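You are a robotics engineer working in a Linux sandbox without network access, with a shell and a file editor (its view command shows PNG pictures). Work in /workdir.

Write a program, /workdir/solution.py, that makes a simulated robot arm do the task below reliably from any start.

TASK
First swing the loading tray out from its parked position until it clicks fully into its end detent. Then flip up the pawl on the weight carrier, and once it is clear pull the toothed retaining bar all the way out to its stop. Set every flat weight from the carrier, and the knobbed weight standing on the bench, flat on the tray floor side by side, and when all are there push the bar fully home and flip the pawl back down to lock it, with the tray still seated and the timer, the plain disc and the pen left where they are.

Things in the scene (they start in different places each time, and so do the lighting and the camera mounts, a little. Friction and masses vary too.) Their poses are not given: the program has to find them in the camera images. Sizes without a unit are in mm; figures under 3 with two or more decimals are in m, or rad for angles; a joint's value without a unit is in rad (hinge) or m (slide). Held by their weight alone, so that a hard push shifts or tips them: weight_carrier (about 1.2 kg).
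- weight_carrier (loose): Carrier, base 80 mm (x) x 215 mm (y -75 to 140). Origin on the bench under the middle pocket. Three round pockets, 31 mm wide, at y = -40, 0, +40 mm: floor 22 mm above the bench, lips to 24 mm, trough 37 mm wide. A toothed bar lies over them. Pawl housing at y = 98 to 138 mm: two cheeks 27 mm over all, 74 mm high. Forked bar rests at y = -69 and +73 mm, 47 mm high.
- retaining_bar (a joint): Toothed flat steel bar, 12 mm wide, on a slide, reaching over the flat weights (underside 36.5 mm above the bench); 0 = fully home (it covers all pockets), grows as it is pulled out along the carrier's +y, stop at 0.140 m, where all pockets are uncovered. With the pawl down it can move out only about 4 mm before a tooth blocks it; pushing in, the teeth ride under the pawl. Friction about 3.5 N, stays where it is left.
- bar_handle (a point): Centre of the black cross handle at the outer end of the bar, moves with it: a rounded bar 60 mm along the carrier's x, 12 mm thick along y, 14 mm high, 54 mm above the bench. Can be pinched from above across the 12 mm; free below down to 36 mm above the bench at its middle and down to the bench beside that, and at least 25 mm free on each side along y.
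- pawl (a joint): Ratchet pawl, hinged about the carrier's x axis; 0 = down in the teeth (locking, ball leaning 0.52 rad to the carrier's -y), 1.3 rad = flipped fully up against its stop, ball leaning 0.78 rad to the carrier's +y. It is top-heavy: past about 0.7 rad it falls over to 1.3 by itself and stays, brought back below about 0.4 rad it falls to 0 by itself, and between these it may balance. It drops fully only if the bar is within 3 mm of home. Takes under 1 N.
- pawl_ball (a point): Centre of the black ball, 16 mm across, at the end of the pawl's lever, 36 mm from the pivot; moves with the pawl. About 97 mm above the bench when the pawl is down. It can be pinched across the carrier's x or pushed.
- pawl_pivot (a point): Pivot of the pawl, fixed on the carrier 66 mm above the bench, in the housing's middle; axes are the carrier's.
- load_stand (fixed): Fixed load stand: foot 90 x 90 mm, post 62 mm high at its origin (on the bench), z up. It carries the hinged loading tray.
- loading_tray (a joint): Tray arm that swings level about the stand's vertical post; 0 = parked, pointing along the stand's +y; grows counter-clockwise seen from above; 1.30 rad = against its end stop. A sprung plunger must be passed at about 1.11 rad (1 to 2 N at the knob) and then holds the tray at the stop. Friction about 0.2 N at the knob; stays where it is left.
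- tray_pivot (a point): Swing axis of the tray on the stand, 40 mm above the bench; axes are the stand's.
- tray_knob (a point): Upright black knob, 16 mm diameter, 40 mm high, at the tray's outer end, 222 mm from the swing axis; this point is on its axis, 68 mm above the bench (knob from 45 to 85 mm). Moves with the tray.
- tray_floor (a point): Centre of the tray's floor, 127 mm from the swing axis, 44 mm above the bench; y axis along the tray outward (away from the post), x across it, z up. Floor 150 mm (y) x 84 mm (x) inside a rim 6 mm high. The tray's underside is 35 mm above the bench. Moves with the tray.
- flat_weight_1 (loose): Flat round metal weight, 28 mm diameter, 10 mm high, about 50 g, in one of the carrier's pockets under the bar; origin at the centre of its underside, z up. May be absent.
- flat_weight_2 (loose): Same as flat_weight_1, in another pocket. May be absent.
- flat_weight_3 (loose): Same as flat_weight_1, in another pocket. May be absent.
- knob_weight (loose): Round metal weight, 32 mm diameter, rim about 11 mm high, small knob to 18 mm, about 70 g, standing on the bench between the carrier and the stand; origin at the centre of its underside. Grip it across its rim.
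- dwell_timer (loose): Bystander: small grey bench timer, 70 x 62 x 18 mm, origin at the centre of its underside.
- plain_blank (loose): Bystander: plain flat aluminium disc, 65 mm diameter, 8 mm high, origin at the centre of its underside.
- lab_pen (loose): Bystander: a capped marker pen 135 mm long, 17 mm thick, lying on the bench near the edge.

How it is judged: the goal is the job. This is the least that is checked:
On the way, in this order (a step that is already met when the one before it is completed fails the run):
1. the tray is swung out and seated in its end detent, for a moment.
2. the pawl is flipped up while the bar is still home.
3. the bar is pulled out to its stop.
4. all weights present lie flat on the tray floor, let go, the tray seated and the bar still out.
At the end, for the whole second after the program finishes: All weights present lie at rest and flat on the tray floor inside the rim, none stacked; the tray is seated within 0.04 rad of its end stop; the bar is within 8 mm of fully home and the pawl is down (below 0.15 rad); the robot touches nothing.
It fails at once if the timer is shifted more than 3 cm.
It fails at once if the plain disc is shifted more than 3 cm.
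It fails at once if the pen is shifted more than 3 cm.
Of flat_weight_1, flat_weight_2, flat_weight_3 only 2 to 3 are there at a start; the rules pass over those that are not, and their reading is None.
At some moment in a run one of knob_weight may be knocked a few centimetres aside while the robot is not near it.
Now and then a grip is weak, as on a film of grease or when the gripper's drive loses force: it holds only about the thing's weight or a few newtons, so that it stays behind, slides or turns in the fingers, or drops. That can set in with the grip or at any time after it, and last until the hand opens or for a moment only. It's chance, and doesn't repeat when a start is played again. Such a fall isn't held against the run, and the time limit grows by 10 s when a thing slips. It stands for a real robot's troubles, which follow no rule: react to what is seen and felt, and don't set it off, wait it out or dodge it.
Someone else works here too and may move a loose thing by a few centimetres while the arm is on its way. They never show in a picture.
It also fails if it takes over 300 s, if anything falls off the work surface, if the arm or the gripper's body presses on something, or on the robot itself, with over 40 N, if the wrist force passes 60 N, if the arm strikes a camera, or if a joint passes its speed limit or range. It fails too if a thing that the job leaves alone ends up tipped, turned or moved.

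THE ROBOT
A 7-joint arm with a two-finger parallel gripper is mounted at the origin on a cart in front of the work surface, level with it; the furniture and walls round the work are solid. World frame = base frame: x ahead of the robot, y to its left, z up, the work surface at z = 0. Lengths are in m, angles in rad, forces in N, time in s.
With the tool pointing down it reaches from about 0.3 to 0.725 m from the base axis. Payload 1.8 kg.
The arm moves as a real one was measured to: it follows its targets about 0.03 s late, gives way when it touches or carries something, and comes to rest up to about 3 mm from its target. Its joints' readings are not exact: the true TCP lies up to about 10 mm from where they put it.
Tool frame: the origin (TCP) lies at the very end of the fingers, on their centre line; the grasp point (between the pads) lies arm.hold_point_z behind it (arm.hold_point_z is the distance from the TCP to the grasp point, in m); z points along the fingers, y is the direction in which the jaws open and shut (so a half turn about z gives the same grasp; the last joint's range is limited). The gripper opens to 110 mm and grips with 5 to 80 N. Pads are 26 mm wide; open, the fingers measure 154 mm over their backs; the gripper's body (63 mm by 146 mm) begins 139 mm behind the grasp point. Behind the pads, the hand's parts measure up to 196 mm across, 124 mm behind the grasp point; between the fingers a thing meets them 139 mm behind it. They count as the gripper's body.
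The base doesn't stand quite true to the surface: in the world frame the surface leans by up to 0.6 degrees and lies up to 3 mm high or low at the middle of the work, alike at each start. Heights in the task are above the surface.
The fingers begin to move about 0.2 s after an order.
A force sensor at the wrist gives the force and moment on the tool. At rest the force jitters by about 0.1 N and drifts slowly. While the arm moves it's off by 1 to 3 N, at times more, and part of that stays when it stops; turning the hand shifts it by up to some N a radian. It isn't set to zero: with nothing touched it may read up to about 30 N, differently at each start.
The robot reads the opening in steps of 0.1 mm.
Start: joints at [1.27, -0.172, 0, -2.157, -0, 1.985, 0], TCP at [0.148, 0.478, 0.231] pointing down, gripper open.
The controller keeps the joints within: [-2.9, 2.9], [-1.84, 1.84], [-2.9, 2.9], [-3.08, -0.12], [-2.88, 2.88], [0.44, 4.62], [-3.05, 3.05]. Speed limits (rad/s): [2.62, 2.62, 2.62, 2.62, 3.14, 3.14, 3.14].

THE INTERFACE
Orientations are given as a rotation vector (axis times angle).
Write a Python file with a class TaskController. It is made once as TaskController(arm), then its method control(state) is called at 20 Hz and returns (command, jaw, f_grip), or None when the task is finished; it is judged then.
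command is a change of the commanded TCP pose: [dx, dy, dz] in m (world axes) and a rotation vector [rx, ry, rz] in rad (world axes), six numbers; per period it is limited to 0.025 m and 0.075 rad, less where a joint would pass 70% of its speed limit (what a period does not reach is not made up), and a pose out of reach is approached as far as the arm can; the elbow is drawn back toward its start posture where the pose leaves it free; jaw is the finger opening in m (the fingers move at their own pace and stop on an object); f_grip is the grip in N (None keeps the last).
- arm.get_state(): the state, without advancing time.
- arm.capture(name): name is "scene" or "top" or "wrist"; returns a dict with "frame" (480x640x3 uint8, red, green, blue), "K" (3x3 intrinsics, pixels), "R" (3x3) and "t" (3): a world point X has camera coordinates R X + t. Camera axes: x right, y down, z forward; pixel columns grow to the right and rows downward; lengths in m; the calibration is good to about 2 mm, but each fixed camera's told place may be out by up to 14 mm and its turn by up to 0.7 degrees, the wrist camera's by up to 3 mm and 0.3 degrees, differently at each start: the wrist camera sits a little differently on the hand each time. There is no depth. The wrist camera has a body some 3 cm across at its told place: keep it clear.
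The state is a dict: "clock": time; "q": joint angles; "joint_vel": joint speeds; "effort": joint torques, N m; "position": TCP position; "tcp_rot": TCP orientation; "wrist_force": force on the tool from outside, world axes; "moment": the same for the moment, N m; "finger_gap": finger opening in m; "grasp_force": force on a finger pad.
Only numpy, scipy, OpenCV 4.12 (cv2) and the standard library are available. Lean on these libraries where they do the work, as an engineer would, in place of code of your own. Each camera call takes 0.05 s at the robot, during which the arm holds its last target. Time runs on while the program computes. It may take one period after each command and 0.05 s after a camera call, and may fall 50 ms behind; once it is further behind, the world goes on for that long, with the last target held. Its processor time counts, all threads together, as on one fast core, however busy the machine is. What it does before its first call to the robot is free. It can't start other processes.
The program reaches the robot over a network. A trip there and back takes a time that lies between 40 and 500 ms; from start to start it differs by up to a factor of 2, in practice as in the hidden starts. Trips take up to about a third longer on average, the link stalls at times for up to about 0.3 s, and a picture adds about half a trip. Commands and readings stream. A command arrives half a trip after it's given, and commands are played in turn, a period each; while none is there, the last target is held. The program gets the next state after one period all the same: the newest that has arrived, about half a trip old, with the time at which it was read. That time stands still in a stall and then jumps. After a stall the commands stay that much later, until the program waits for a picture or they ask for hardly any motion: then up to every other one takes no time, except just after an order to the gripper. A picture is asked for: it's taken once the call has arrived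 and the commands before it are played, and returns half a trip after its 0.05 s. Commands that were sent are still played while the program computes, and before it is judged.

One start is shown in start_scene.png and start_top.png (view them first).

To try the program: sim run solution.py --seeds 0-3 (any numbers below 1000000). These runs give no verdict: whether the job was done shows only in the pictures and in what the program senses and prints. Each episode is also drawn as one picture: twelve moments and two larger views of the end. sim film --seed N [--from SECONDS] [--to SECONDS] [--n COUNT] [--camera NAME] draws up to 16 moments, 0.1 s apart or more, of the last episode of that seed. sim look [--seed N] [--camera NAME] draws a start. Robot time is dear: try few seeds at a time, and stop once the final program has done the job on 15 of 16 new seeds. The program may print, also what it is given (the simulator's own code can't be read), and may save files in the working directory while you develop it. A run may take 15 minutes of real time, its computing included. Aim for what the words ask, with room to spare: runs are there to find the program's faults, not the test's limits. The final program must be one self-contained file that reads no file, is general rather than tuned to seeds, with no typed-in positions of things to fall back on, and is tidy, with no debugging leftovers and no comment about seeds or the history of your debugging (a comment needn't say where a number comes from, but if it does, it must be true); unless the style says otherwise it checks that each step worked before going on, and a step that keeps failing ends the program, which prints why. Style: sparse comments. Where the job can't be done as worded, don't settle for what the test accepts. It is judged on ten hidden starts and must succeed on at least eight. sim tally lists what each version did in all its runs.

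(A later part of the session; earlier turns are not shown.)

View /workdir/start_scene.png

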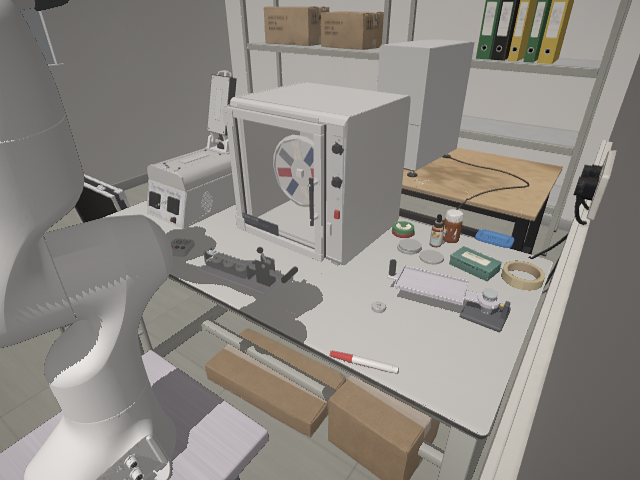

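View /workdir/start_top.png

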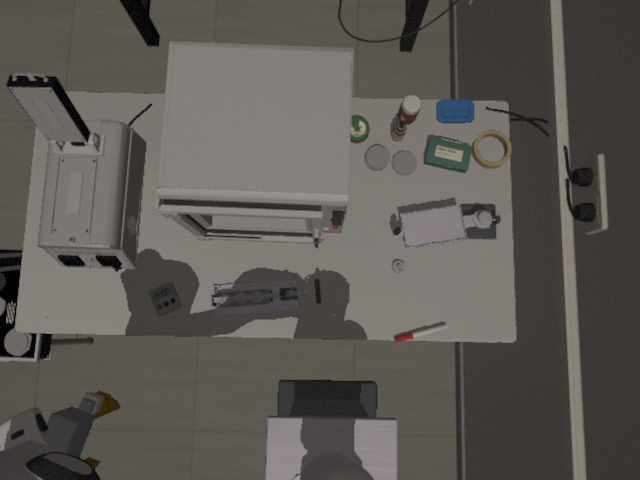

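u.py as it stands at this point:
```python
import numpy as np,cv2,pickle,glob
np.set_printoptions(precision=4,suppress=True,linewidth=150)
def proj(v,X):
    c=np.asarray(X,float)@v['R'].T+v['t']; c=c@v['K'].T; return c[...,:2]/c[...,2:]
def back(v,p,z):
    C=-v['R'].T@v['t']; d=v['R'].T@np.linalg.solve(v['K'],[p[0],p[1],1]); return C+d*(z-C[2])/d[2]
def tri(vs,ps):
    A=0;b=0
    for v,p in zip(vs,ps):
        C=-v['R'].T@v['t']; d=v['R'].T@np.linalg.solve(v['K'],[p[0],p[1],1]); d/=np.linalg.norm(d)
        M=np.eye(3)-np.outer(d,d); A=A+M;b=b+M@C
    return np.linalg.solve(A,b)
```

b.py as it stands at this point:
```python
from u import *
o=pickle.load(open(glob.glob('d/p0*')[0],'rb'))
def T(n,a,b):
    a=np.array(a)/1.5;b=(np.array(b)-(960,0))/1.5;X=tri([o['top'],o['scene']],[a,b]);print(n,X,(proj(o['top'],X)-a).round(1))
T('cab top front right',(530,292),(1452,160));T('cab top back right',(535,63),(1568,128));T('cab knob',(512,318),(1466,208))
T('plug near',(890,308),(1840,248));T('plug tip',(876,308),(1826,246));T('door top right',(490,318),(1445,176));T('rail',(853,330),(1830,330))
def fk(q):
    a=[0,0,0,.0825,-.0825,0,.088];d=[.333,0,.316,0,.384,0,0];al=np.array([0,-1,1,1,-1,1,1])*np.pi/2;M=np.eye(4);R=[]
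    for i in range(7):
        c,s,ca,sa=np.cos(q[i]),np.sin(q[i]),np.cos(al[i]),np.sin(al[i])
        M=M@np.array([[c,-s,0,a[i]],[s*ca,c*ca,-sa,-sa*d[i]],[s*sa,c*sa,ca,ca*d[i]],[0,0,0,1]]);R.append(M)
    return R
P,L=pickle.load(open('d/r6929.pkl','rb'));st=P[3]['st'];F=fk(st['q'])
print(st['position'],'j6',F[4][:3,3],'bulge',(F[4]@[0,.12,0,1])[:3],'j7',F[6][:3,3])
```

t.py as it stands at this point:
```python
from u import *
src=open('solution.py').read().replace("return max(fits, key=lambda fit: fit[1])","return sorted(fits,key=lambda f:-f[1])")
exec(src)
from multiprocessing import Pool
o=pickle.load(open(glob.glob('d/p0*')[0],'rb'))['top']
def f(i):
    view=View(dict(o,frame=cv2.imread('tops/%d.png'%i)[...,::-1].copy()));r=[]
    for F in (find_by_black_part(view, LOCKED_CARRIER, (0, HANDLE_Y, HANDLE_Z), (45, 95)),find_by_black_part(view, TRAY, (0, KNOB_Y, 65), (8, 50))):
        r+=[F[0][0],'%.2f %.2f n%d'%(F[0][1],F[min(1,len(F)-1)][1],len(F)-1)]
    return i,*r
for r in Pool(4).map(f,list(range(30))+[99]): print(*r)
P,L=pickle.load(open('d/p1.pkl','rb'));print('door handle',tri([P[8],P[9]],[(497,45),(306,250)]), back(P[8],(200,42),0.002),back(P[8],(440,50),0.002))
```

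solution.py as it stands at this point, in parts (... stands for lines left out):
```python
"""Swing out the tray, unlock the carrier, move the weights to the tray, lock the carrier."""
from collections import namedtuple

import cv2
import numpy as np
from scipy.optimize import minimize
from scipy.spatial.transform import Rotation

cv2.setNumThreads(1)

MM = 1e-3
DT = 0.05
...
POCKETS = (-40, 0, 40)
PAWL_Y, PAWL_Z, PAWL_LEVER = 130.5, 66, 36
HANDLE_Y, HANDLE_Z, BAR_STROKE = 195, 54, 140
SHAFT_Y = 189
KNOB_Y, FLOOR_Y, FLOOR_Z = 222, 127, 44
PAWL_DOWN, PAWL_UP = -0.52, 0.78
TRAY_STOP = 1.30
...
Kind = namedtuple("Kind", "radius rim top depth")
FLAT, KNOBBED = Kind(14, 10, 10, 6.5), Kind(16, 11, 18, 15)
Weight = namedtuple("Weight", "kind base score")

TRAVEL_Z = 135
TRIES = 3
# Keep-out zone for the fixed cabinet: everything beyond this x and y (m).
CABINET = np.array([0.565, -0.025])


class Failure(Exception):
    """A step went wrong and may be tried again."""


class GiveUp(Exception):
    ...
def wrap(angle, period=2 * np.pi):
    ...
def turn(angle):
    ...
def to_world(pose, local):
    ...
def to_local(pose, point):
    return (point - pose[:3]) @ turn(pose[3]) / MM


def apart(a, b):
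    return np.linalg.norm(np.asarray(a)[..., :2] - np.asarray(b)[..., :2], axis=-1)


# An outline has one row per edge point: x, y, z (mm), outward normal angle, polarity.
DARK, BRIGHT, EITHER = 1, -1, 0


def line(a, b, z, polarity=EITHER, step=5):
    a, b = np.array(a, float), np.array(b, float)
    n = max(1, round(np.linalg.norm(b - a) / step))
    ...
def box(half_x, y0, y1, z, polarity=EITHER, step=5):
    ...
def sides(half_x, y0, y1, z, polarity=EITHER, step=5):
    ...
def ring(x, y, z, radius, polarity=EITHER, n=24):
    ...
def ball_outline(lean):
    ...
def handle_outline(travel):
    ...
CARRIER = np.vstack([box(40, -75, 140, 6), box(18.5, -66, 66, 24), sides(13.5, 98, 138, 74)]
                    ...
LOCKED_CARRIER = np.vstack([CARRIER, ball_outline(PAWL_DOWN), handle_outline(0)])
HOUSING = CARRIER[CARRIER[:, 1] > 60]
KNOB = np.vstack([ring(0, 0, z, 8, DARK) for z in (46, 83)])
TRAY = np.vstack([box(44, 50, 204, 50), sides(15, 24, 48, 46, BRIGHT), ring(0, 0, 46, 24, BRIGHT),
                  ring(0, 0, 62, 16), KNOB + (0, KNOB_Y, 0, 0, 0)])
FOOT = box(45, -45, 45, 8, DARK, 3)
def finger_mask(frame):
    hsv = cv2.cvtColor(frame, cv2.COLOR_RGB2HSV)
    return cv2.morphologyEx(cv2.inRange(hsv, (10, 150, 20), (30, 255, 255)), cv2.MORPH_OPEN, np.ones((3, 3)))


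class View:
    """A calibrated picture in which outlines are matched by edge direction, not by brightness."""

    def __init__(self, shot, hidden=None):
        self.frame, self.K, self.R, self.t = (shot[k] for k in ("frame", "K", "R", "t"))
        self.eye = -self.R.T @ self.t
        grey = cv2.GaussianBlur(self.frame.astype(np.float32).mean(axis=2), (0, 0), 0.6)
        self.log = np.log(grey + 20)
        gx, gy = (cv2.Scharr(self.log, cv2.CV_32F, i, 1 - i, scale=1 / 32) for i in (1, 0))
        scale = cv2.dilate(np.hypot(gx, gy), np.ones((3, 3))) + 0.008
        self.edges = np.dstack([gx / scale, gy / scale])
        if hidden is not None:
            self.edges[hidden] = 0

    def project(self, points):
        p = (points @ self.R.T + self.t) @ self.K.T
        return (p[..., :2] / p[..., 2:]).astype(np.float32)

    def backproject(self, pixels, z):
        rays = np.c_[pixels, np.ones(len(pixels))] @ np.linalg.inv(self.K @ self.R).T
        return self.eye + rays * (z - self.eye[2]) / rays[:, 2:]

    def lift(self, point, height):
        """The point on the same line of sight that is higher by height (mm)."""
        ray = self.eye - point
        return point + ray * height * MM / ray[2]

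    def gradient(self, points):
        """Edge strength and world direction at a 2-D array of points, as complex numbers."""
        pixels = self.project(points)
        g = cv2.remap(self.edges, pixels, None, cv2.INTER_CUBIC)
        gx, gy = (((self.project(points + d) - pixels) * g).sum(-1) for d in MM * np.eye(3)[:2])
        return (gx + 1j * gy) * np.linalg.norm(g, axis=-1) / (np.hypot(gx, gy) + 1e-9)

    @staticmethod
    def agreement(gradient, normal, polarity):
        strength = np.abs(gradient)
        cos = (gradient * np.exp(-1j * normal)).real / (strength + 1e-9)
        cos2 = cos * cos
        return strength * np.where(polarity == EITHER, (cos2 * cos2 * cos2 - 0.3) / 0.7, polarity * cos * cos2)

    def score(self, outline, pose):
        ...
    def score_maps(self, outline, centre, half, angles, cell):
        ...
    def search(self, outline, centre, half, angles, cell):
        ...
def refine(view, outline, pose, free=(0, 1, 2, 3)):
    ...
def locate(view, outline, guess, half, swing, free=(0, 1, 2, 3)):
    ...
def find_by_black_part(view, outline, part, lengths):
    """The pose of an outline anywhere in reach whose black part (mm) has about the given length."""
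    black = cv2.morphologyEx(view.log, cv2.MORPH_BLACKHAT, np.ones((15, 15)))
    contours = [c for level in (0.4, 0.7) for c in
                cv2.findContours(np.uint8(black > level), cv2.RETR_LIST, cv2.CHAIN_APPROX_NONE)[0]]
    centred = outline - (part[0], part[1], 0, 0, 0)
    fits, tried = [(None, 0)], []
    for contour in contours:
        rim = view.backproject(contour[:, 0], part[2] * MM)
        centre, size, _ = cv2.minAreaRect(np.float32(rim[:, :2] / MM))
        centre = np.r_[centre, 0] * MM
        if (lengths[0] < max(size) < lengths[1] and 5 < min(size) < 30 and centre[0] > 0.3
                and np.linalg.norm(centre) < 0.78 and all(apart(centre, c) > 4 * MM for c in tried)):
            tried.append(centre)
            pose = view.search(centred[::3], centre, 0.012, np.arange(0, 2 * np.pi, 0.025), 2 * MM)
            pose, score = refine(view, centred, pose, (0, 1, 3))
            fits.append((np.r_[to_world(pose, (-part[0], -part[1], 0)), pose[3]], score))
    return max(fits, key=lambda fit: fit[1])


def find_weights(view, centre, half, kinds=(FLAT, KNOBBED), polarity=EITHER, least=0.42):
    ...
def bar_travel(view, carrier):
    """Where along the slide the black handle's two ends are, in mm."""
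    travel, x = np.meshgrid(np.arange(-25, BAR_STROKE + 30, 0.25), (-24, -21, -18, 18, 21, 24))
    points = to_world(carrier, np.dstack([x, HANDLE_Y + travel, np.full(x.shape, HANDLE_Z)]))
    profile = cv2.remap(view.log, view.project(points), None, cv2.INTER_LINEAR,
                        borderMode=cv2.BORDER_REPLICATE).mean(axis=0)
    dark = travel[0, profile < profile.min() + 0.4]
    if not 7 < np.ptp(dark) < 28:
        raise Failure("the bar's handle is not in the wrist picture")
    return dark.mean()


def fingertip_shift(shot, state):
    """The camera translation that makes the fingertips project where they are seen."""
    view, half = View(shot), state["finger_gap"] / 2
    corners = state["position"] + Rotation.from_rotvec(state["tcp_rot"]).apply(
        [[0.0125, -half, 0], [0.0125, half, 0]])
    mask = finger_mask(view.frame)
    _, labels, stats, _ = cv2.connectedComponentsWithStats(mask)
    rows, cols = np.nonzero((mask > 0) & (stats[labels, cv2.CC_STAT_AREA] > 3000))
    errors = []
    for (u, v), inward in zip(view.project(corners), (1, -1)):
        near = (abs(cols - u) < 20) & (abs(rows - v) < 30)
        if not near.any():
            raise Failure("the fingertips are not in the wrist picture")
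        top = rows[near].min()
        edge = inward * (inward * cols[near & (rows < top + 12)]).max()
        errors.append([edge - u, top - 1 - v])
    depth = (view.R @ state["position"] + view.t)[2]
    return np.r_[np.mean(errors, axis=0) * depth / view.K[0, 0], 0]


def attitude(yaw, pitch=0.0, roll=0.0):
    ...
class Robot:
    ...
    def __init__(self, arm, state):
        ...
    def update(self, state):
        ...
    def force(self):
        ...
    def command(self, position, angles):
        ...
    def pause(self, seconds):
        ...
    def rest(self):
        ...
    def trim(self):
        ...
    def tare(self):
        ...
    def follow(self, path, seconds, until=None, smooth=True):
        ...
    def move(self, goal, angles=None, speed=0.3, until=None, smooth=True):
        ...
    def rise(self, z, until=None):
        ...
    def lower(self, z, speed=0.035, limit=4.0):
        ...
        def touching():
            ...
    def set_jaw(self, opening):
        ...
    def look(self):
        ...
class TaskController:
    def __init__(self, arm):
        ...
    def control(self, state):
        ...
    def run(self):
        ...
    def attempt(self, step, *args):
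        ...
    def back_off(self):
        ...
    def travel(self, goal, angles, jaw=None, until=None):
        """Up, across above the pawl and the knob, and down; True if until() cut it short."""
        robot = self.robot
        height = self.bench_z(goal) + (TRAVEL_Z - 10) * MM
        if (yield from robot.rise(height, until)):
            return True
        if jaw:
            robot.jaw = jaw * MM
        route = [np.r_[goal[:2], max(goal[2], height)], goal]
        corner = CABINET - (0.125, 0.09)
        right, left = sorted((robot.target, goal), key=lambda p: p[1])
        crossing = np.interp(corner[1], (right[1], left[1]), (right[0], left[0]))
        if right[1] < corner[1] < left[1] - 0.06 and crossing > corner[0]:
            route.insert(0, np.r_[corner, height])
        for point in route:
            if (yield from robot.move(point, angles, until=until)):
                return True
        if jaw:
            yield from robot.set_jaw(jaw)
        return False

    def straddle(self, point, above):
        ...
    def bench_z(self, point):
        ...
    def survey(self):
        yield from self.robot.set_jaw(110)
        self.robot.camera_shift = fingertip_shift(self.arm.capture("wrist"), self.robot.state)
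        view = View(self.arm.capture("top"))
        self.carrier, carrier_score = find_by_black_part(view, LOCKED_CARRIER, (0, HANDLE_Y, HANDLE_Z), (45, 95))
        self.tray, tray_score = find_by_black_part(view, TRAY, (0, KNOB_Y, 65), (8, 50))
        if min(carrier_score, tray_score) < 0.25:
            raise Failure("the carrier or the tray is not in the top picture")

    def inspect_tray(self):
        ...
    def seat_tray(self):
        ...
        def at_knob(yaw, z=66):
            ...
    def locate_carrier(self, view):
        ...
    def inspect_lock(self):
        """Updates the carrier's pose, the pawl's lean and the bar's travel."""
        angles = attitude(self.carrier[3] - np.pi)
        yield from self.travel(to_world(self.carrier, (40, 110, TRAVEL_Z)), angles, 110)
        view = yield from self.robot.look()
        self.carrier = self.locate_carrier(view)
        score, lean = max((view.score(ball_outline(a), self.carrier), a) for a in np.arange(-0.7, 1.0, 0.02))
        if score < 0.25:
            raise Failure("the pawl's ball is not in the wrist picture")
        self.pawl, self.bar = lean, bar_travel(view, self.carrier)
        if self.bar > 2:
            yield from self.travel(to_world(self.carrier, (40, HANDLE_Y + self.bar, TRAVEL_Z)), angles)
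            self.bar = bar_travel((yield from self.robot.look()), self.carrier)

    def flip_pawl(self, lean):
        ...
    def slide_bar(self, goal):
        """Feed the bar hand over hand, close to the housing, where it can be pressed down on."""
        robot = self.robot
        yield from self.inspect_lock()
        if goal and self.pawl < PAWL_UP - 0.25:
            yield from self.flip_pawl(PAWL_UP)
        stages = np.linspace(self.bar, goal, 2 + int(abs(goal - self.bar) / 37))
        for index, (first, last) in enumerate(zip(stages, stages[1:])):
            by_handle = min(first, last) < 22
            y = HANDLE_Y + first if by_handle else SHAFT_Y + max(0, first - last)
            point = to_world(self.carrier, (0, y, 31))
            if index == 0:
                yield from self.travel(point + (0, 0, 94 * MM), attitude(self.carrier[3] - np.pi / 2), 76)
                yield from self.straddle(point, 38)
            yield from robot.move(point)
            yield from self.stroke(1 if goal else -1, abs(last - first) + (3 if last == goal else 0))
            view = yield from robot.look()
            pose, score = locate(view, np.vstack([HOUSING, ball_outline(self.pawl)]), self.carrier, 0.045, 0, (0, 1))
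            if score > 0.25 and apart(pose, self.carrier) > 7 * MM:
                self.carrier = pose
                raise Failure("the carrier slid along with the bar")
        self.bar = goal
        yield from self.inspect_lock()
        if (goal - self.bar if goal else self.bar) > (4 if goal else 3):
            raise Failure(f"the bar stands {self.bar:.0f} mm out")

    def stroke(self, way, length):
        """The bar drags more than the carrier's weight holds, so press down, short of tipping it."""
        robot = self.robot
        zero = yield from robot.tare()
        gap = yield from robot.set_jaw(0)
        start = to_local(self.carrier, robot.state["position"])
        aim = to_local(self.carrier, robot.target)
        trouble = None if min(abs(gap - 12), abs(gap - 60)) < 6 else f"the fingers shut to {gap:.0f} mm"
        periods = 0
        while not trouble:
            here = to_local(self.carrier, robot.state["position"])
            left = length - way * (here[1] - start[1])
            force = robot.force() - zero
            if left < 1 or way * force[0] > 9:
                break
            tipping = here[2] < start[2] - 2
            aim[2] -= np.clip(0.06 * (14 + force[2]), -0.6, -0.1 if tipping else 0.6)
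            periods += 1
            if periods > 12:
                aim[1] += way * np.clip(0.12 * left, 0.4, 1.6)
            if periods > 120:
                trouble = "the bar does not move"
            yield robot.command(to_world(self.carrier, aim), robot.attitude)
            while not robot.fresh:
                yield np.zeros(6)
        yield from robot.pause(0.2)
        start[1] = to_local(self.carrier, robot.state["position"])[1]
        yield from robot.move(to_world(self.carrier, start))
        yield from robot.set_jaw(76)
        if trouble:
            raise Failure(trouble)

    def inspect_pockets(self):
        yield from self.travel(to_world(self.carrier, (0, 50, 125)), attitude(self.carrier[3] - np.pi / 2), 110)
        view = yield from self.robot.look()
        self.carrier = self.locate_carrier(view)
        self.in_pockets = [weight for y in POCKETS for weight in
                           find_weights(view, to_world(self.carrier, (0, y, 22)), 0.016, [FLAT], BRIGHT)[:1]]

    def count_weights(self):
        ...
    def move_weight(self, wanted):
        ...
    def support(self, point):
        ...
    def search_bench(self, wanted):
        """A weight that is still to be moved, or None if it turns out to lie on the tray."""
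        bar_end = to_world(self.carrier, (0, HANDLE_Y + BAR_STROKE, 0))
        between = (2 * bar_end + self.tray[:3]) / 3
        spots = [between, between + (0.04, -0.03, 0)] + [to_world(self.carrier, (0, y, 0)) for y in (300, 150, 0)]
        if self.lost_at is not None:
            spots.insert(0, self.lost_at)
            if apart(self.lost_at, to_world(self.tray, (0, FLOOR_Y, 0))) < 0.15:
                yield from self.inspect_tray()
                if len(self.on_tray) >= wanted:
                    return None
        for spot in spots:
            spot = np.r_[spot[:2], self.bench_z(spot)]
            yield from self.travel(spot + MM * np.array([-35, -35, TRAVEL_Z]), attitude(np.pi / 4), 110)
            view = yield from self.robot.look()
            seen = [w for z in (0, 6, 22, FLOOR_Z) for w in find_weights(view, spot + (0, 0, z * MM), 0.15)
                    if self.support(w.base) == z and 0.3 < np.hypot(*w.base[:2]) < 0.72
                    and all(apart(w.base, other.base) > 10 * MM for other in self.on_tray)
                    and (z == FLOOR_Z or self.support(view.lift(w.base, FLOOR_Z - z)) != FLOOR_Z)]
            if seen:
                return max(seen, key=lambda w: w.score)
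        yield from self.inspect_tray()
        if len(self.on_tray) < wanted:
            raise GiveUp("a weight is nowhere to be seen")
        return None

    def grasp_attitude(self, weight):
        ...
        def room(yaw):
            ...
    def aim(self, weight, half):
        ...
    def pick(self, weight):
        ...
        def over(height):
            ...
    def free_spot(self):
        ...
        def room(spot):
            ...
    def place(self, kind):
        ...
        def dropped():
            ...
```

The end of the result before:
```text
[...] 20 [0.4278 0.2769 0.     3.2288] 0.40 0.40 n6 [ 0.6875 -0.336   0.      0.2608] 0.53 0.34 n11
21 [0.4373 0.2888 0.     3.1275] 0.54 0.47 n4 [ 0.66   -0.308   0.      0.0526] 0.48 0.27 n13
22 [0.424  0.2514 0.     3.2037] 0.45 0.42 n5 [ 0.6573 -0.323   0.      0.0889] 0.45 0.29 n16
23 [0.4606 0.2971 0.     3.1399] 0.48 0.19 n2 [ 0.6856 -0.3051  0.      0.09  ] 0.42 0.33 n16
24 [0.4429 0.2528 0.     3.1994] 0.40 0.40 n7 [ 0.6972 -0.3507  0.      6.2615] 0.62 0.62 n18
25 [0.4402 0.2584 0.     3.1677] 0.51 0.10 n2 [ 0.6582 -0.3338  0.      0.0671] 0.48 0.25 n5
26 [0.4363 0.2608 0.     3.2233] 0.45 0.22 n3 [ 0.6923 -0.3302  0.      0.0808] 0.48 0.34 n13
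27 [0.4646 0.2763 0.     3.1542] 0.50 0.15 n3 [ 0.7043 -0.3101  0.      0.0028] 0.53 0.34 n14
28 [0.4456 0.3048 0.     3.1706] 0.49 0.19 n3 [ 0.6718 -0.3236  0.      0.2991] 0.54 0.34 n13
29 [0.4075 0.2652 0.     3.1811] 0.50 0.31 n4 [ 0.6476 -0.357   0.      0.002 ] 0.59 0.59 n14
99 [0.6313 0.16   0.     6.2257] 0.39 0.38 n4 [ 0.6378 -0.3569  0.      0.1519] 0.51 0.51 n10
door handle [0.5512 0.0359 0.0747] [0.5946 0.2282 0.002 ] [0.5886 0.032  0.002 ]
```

```bash
cd /workdir; python3 - <<'E'
s=open('solution.py').read()
s=s.replace('''            pose, score = refine(view, centred, pose, (0, 1, 3))
''','''            pose, _ = refine(view, centred, pose, (0, 1, 3))
            score = np.sqrt(np.prod([max(view.score(centred[rows], pose), 0) for rows in (along, ~along)]))
''').replace('''    fits, tried =''','''    # Any long parallel edges fit the sides, so sides and ends must both agree.
    along = abs(np.sin(outline[:, 3])) < 0.3
    fits, tried =''')
s=s.replace('''        if (lengths[0] < max(size) < lengths[1] and 5 < min(size) < 30 and centre[0] > 0.3
                and np.linalg.norm(centre) < 0.78 and all(apart(centre, c) > 4 * MM for c in tried)):''','''        sized = lengths[0] < max(size) < lengths[1] and 5 < min(size) < 30
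        if sized and in_reach(centre) and all(apart(centre, c) > 4 * MM for c in tried):''')
s=s.replace('''# An outline has''','''def in_reach(point):
    return point[0] > 0.3 and np.hypot(*point[:2]) < 0.76 and (point[:2] < CABINET).any()


# An outline has''')
s=s.replace("[0.565, -0.025]","[0.555, -0.025]").replace("CABINET - (0.125, 0.09)","CABINET - (0.12, 0.09)").replace("tray_score) < 0.25","tray_score) < 0.2")
s=s.replace("self.support(w.base) == z and 0.3 < np.hypot(*w.base[:2]) < 0.72","self.support(w.base) == z and in_reach(w.base)")
s=s.replace('''        if jaw:
            robot.jaw = jaw * MM
''','''        if jaw:
            robot.jaw = min(jaw * MM, max(robot.jaw, 60 * MM))
''')
s=s.replace('''                yield from self.travel(point + (0, 0, 94 * MM), attitude(self.carrier[3] - np.pi / 2), 76)
''','''                roll = np.clip((CABINET[0] - 0.095 - point[0]) / 0.14, -0.15, 0)
                angles = attitude(self.carrier[3] - np.pi / 2, roll=roll)
                yield from self.travel(point + (0, 0, 94 * MM), angles, 74)
''').replace("set_jaw(76)","set_jaw(74)").replace("attitude(self.carrier[3] - np.pi / 2), 110)","attitude(self.carrier[3] - np.pi / 2), 74)")
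s=s.replace('''            yield from self.travel(spot + MM * np.array([-35, -35, TRAVEL_Z]), attitude(np.pi / 4), 110)
''','''            lookout = spot + MM * np.array([-50, -50, TRAVEL_Z])
            if lookout[1] > CABINET[1] - 0.15:
                lookout[0] = min(lookout[0], CABINET[0] - 0.1)
            yield from self.travel(lookout, attitude(np.pi / 4), 110)
''')
open('solution.py','w').write(s)
E
sed -i 's/F\[min(1,len(F)-1)\]\[1\]/max([f[1] for f in F if f[0] is None or apart(f[0],F[0][0])>.03])/' t.py; python3 t.py; cat solution.py dbg_tail.py > dbg.py; time sim run dbg.py --seeds 1; cat $(ls -t d/r*.txt|head -1)
```

```text
0 [0.4363 0.2437 0.     3.1335] 0.56 0.08 n3 [ 0.6858 -0.3407  0.      0.239 ] 0.48 0.32 n10
1 [0.45   0.2992 0.     3.268 ] 0.46 0.00 n2 [ 0.6993 -0.3318  0.      0.1127] 0.51 0.23 n9
2 [0.4344 0.2528 0.     3.207 ] 0.41 0.31 n2 [ 0.7065 -0.3255  0.      0.1599] 0.44 0.28 n12
3 [0.429  0.2457 0.     3.2269] 0.46 0.14 n3 [ 0.6779 -0.3453  0.      0.1219] 0.44 0.24 n10
4 [0.4275 0.2739 0.     3.1763] 0.42 0.17 n3 [ 0.6761 -0.3334  0.      0.0876] 0.57 0.21 n10
5 [0.4464 0.282  0.     3.1927] 0.44 0.14 n4 [ 0.6634 -0.3352  0.     -0.001 ] 0.53 0.29 n13
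6 [0.456  0.2694 0.     3.1649] 0.42 0.12 n2 [ 0.707  -0.3288  0.      0.1461] 0.53 0.25 n7
7 [0.4513 0.3091 0.     3.1806] 0.59 0.13 n5 [ 0.6932 -0.3048  0.      0.2451] 0.52 0.21 n12
8 [0.4206 0.2948 0.     3.2818] 0.40 0.10 n3 [ 0.6984 -0.3253  0.      0.2169] 0.42 0.26 n10
9 [0.4557 0.244  0.     3.225 ] 0.40 0.01 n3 [ 0.6895 -0.3385  0.      0.0984] 0.54 0.30 n8
10 [0.458  0.2712 0.     3.1789] 0.46 0.00 n2 [ 0.6928 -0.3221  0.      0.185 ] 0.33 0.31 n8
11 [0.4068 0.2656 0.     3.1364] 0.48 0.16 n2 [ 0.6426 -0.3302  0.      0.1309] 0.51 0.28 n12
12 [0.4386 0.3028 0.     3.1416] 0.44 0.17 n5 [ 0.6618 -0.3375  0.      6.2346] 0.48 0.30 n9
13 [0.4655 0.2769 0.     3.1854] 0.51 0.04 n2 [ 0.6894 -0.3332  0.      6.243 ] 0.48 0.25 n10
14 [0.4304 0.2576 0.     3.2678] 0.44 0.19 n2 [ 0.6853 -0.3387  0.      0.2242] 0.41 0.28 n9
15 [0.4455 0.2782 0.     3.1545] 0.46 0.16 n3 [ 0.6901 -0.3605  0.      0.0033] 0.61 0.29 n8
16 [0.4479 0.2572 0.     3.1865] 0.46 0.06 n3 [ 0.6956 -0.3584  0.      0.2683] 0.55 0.27 n8
17 [0.4592 0.245  0.     3.2036] 0.45 0.14 n4 [ 0.6914 -0.348   0.      0.1823] 0.49 0.25 n7
18 [0.4386 0.2663 0.     3.1616] 0.45 0.18 n3 [ 0.7061 -0.343   0.      0.0646] 0.46 0.24 n10
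19 [0.4313 0.2912 0.     3.1789] 0.47 0.04 n3 [ 0.6744 -0.3211  0.      0.2207] 0.39 0.27 n9
20 [0.4278 0.2769 0.     3.2288] 0.40 0.16 n6 [ 0.6875 -0.336   0.      0.2608] 0.53 0.24 n8
21 [0.4373 0.2888 0.     3.1275] 0.49 0.00 n3 [ 0.66   -0.308   0.      0.0526] 0.48 0.25 n9
22 [0.424  0.2514 0.     3.2037] 0.43 0.10 n2 [ 0.6573 -0.323   0.      0.0889] 0.45 0.23 n12
23 [0.4606 0.2971 0.     3.1399] 0.45 0.19 n2 [ 0.6856 -0.3051  0.      0.09  ] 0.42 0.26 n13
24 [0.4428 0.253  0.     3.2022] 0.39 0.13 n4 [ 0.6972 -0.3507  0.      6.2615] 0.62 0.18 n9
25 [0.4402 0.2584 0.     3.1677] 0.50 0.10 n2 [ 0.6582 -0.3338  0.      0.0671] 0.48 0.25 n5
26 [0.4363 0.2608 0.     3.2233] 0.42 0.10 n2 [ 0.6923 -0.3302  0.      0.0808] 0.48 0.29 n9
27 [0.4646 0.2763 0.     3.1542] 0.45 0.13 n3 [ 0.7043 -0.3101  0.      0.0028] 0.52 0.30 n8
28 [0.4456 0.3048 0.     3.1706] 0.45 0.07 n3 [ 0.6718 -0.3236  0.      0.2991] 0.54 0.28 n11
29 [0.4075 0.2652 0.     3.1811] 0.47 0.13 n2 [ 0.6476 -0.357   0.      0.002 ] 0.59 0.24 n11
99 [0.4455 0.2486 0.     3.2222] 0.38 0.18 n3 [ 0.6378 -0.3569  0.      0.1519] 0.51 0.24 n7
door handle [0.5512 0.0359 0.0747] [0.5946 0.2282 0.002 ] [0.5886 0.032  0.002 ]
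seed 1: ran (32.65 s, 3.95 s of it while the program computed)
  peaks (forces smoothed over 0.04 s; joint_speed as a share of its limit): {'wrist_N': 6.65, 'joint_speed': 0.47}
  printed:
    28 s, flip_pawl: the pawl's ball is not in the wrist picture
    29 s, flip_pawl: the pawl's ball is not in the wrist picture
    31 s, flip_pawl: the pawl's ball is not in the wrist picture
    Stopped: flip_pawl: the pawl's ball is not in the wrist picture (3 tries)
    log r6961
seed 1 drawn, picture: /workdir/pics/film_7_1.png
1 run
   0.1 [1] survey (array([0.4106, 0.2934, 0.    , 3.2532]), array([ 0.6477, -0.3363,  0.    ,  0.0978]), array([-0.0017,  0.0014,  0.    ]))
   7.6 [2] locate 204 [ 0.6657 -0.3545 -0.0008  0.0983] 0.57
   7.6 [2] weights
   7.6 [2] inspect_tray ('0.094', [])
  13.5 [2] lower (None, array([ 0.6438, -0.1336,  0.0692]))
  23.4 [3] locate 204 [ 0.6671 -0.3573 -0.0007  1.2997] 0.53
  23.4 [3] weights
  23.4 [3] inspect_tray ('1.296', [])
  27.5 [4] locate 232 [0.4282 0.2794 0.0024 3.2563] 0.54
  29.3 [5] locate 232 [0.4281 0.2793 0.0041 3.2566] 0.56
  30.5 [6] locate 232 [0.428  0.2795 0.0039 3.2568] 0.55

real	0m32.328s
user	0m0.023s
sys	0m0.012s
```

```bash
cd /workdir; cat > b.py <<'E'
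from u import *
from solution import *
P,L=pickle.load(open('d/r6961.pkl','rb'))
v=View(dict(P[5],t=P[5]['t']+P[5]['shift']));c=np.array([0.4281,0.2793,0.0041,3.2566])
m=cv2.resize(v.frame[...,::-1],None,fx=4,fy=4,interpolation=cv2.INTER_CUBIC)
for p in v.project(to_world(c,LOCKED_CARRIER[:,:3])): cv2.circle(m,tuple(np.rint(p*4+1.5).astype(int).tolist()),2,(0,0,255),-1)
T=np.hstack([cv2.resize(cv2.imread('tops/%d.png'%i)[150:270,360:520],(533,400),interpolation=cv2.INTER_CUBIC) for i in(10,3,8)])
cv2.imwrite('m.png',np.vstack([m[400:1300,400:1999],T]))
print(refine(v,ball_outline(-.52),c,(0,1)),refine(v,LOCKED_CARRIER,c))
E
python3 b.py
```

View /workdir/m.png

```text
(array([0.4258, 0.2811, 0.0041, 3.2566]), np.float64(0.7904062475239962)) (array([0.4279, 0.2801, 0.0031, 3.2543]), np.float64(0.5329755206239005))
```

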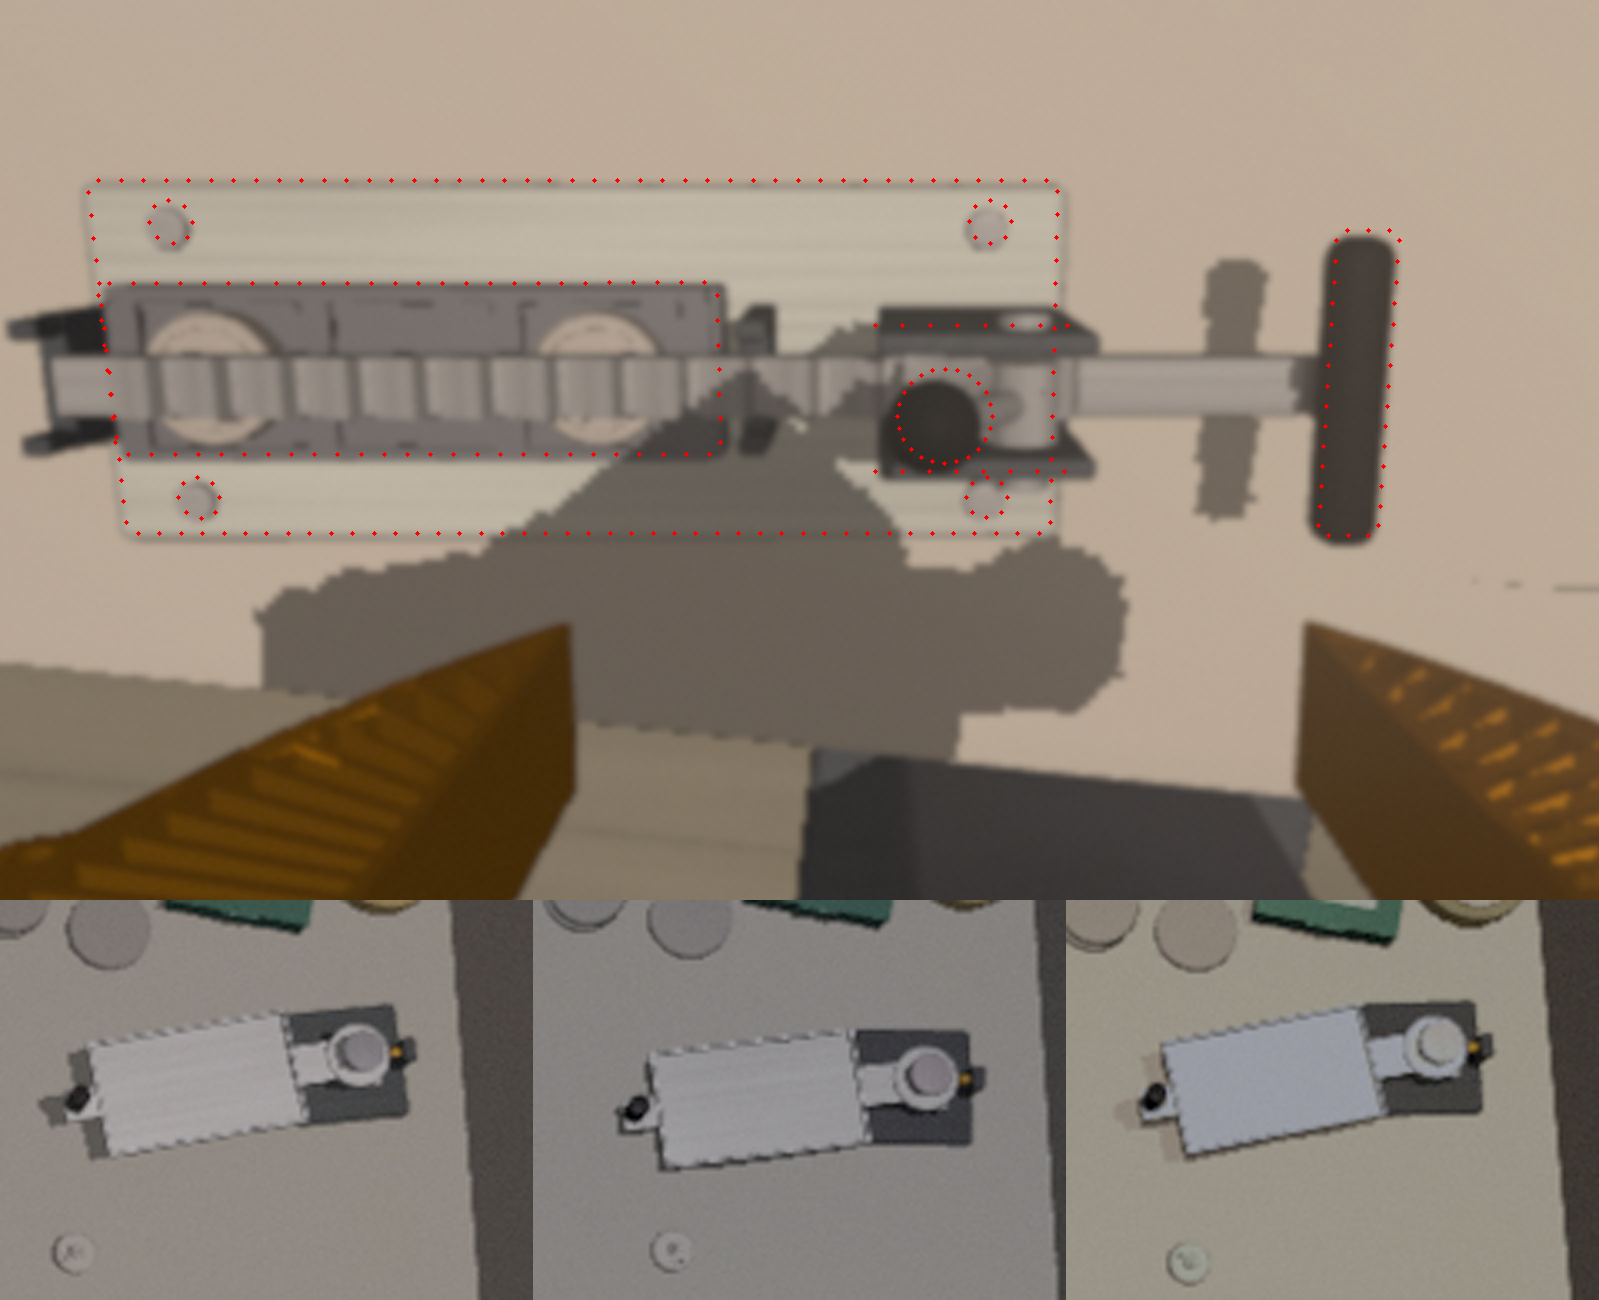

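```bash
cd /workdir; python3 - <<'E'
s=open('solution.py').read()
a=s.index("        scale = cv2.dilate");b=s.index("        if hidden is")
s=s[:a]+'''        # Averaging at double the angle merges the two flanks of a thin line into one edge.
        a, b = (cv2.GaussianBlur(m, (0, 0), 0.9) for m in (gx * gx - gy * gy, 2 * gx * gy))
        scale = (np.sqrt(cv2.dilate(np.hypot(a, b), np.ones((3, 3)))) + 0.006) ** 2
        self.edges = np.dstack([a / scale, b / scale, gx, gy])
'''+s[b:]
a=s.index("        g = cv2.remap(self.edges");b=s.index("\n    @staticmethod")
s=s[:a]+'''        sample = cv2.remap(self.edges, pixels, None, cv2.INTER_CUBIC).view(np.complex64)
        edge = np.sqrt(sample[..., 0])
        edge *= np.sign((edge * sample[..., 1].conj()).real)
        g = np.dstack([edge.real, edge.imag])
        gx, gy = (((self.project(points + d) - pixels) * g).sum(-1) for d in MM * np.eye(3)[:2])
        return (gx + 1j * gy) * abs(edge) / (np.hypot(gx, gy) + 1e-9)
'''+s[b:]
s=s.replace("score = np.sqrt(np.prod([max(view.score(centred[rows], pose), 0) for rows in (along, ~along)]))","score = np.cbrt(np.prod([max(view.score(centred[rows], pose), 0) for rows in groups]))")
s=s.replace("so sides and ends must both agree.","so sides, ends and shaded parts must all agree.").replace("    fits, tried =","    groups = along, ~along, outline[:, 4] != EITHER\n    fits, tried =")
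a=s.index("    dark = travel[0");b=s.index("\n\ndef fingertip")
s=s[:a]+'''    smooth = uniform_filter1d(profile, 48)
    middle = 56 + smooth[56:-57].argmin()
    around = slice(middle - 56, middle + 57)
    contrast = profile[around][[0, -1]].min() - smooth[middle]
    if contrast < 0.15:
        raise Failure("the bar's handle is not in the wrist picture")
    return travel[0, around][profile[around] < smooth[middle] + contrast / 2][[0, -1]].mean()
'''+s[b:]
s=s.replace("from scipy.optimize","from scipy.ndimage import uniform_filter1d\nfrom scipy.optimize")
s=s.replace('''max((view.score(ball_outline(a), self.carrier), a) for a in np.arange(-0.7, 1.0, 0.02))''','''max((view.score(ball_outline(a) + (x, 0, 0, 0, 0), self.carrier), a)
                          for a in np.arange(-0.7, 1.0, 0.025) for x in range(-4, 5))''')
open('solution.py','w').write(s)
E
python3 t.py | awk '{gsub(/\[ +/,"[");gsub(/ +\]/,"]");print $1,$2,$6,$7,$9,$13,$14}' | paste - - 
cat > b.py <<'E'
from u import *
from solution import *
def V(v,sh=None): return View(dict(v,t=v['t']+(v['shift'] if sh is None else sh)),cv2.dilate(finger_mask(v['frame']),np.ones((7,7)))>0)
def ball(view,c): return np.round(max((view.score(ball_outline(a) + (x, 0, 0, 0, 0), c), a+.52,x) for a in np.arange(-0.7, 1.0, 0.025) for x in range(-4, 5)),2)
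P,L=pickle.load(open('d/r6961.pkl','rb'))
for i in (4,5,6):
    v=V(P[i]);c,s=locate(v,CARRIER,np.array([0.4281,0.2793,0.00,3.2566]),.05,.06);print(c,s,ball(v,c),bar_travel(v,c))
for i in (2,3): print([(w.kind.radius,w.base,round(float(w.score),2)) for w in find_weights(V(P[i]),np.array([.55,-.15,0]),.15,least=.33)])
P,L=pickle.load(open('d/p1.pkl','rb'));sh=[.0007,.0017,0]
for i in (4,6,7):
    v=V(P[i],sh);c,s=locate(v,CARRIER,np.array([0.43,0.245,0.00,3.14]),.05,.06);print(c,s,ball(v,c),bar_travel(v,c))
for i in (15,16,17,18,19): print([(w.kind.radius,w.base,round(float(w.score),2)) for w in find_weights(V(P[i],sh),np.array([.55,-.15,0.004]),.15,least=.33)])
E
python3 b.py
```

```text
0 [0.4364 0.66 0.00 [0.6834 0.61 0.36	1 [0.452 0.60 0.00 [0.6986 0.61 0.33
2 [0.4359 0.60 0.42 [0.7056 0.56 0.32	3 [0.4311 0.62 0.16 [0.6756 0.52 0.34
4 [0.4259 0.58 0.14 [0.6749 0.66 0.26	5 [0.4451 0.59 0.25 [0.6638 0.62 0.36
6 [0.4569 0.56 0.09 [0.7067 0.63 0.35	7 [0.4514 0.66 0.18 [0.692 0.62 0.29
8 [0.4213 0.57 0.09 [0.7006 0.63 0.35	9 [0.4569 0.52 0.08 [0.6892 0.62 0.33
10 [0.4561 0.61 0.00 [0.6938 0.44 0.35	11 [0.4067 0.55 0.22 [0.6422 0.65 0.34
12 [0.4393 0.60 0.18 [0.6617 0.60 0.37	13 [0.4653 0.59 0.00 [0.689 0.60 0.30
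14 [0.4298 0.56 0.09 [0.6837 0.60 0.35	15 [0.4436 0.58 0.17 [0.6904 0.64 0.39
16 [0.4487 0.57 0.00 [0.6958 0.63 0.33	17 [0.4589 0.57 0.17 [0.6901 0.63 0.28
18 [0.4374 0.60 0.17 [0.7047 0.57 0.27	19 [0.4307 0.61 0.15 [0.6748 0.55 0.31
20 [0.4317 0.55 0.16 [0.6878 0.61 0.31	21 [0.4381 0.60 0.00 [0.6598 0.55 0.28
22 [0.4228 0.57 0.00 [0.6567 0.61 0.33	23 [0.4621 0.60 0.28 [0.6851 0.54 0.35
24 [0.4433 0.51 0.17 [0.6972 0.67 0.31	25 [0.4407 0.61 0.13 [0.6582 0.60 0.35
26 [0.4345 0.56 0.15 [0.6905 0.61 0.32	27 [0.4646 0.58 0.08 [0.7042 0.57 0.36
28 [0.445 0.56 0.17 [0.6712 0.65 0.28	29 [0.4072 0.60 0.07 [0.6473 0.65 0.36
99 [0.4442 0.53 0.23 [0.6367 0.63 0.31	door handle [0.5946 0.2282 [0.5886  
[0.4266 0.2791 0.003  3.2543] 0.6311685196857478 [ 0.78 -0.05  0.  ] -1.0
[0.4275 0.2799 0.0027 3.2478] 0.6105352325640612 [ 0.78 -0.05  1.  ] -0.25
[0.427  0.2802 0.0019 3.2474] 0.6086157779372396 [ 0.76 -0.03  1.  ] 0.25
[(16, array([ 0.5422, -0.1447,  0.    ]), 0.45), (14, array([ 0.6466, -0.1137,  0.    ]), 0.39)]
[]
[ 0.4313  0.2435 -0.0004  3.1405] 0.7323563935120742 [ 0.9 -0.  -1. ] 0.0
[ 0.4298  0.2452 -0.0005  3.1452] 0.624372317751326 [0.85 0.02 0.  ] 0.75
[ 0.4307  0.2443 -0.0029  3.1441] 0.615331955133194 [ 0.85 -0.1   1.  ] -0.625
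[(16, array([ 0.5518, -0.1537,  0.004 ]), 0.74), (16, array([ 0.6656, -0.1185,  0.004 ]), 0.39)]
[(16, array([ 0.5495, -0.1542,  0.004 ]), 0.62)]
[(16, array([ 0.5492, -0.1553,  0.004 ]), 0.6)]
[(16, array([ 0.5494, -0.1544,  0.004 ]), 0.63)]
[(16, array([ 0.5495, -0.154 ,  0.004 ]), 0.68), (14, array([ 0.6323, -0.1036,  0.004 ]), 0.41)]
```

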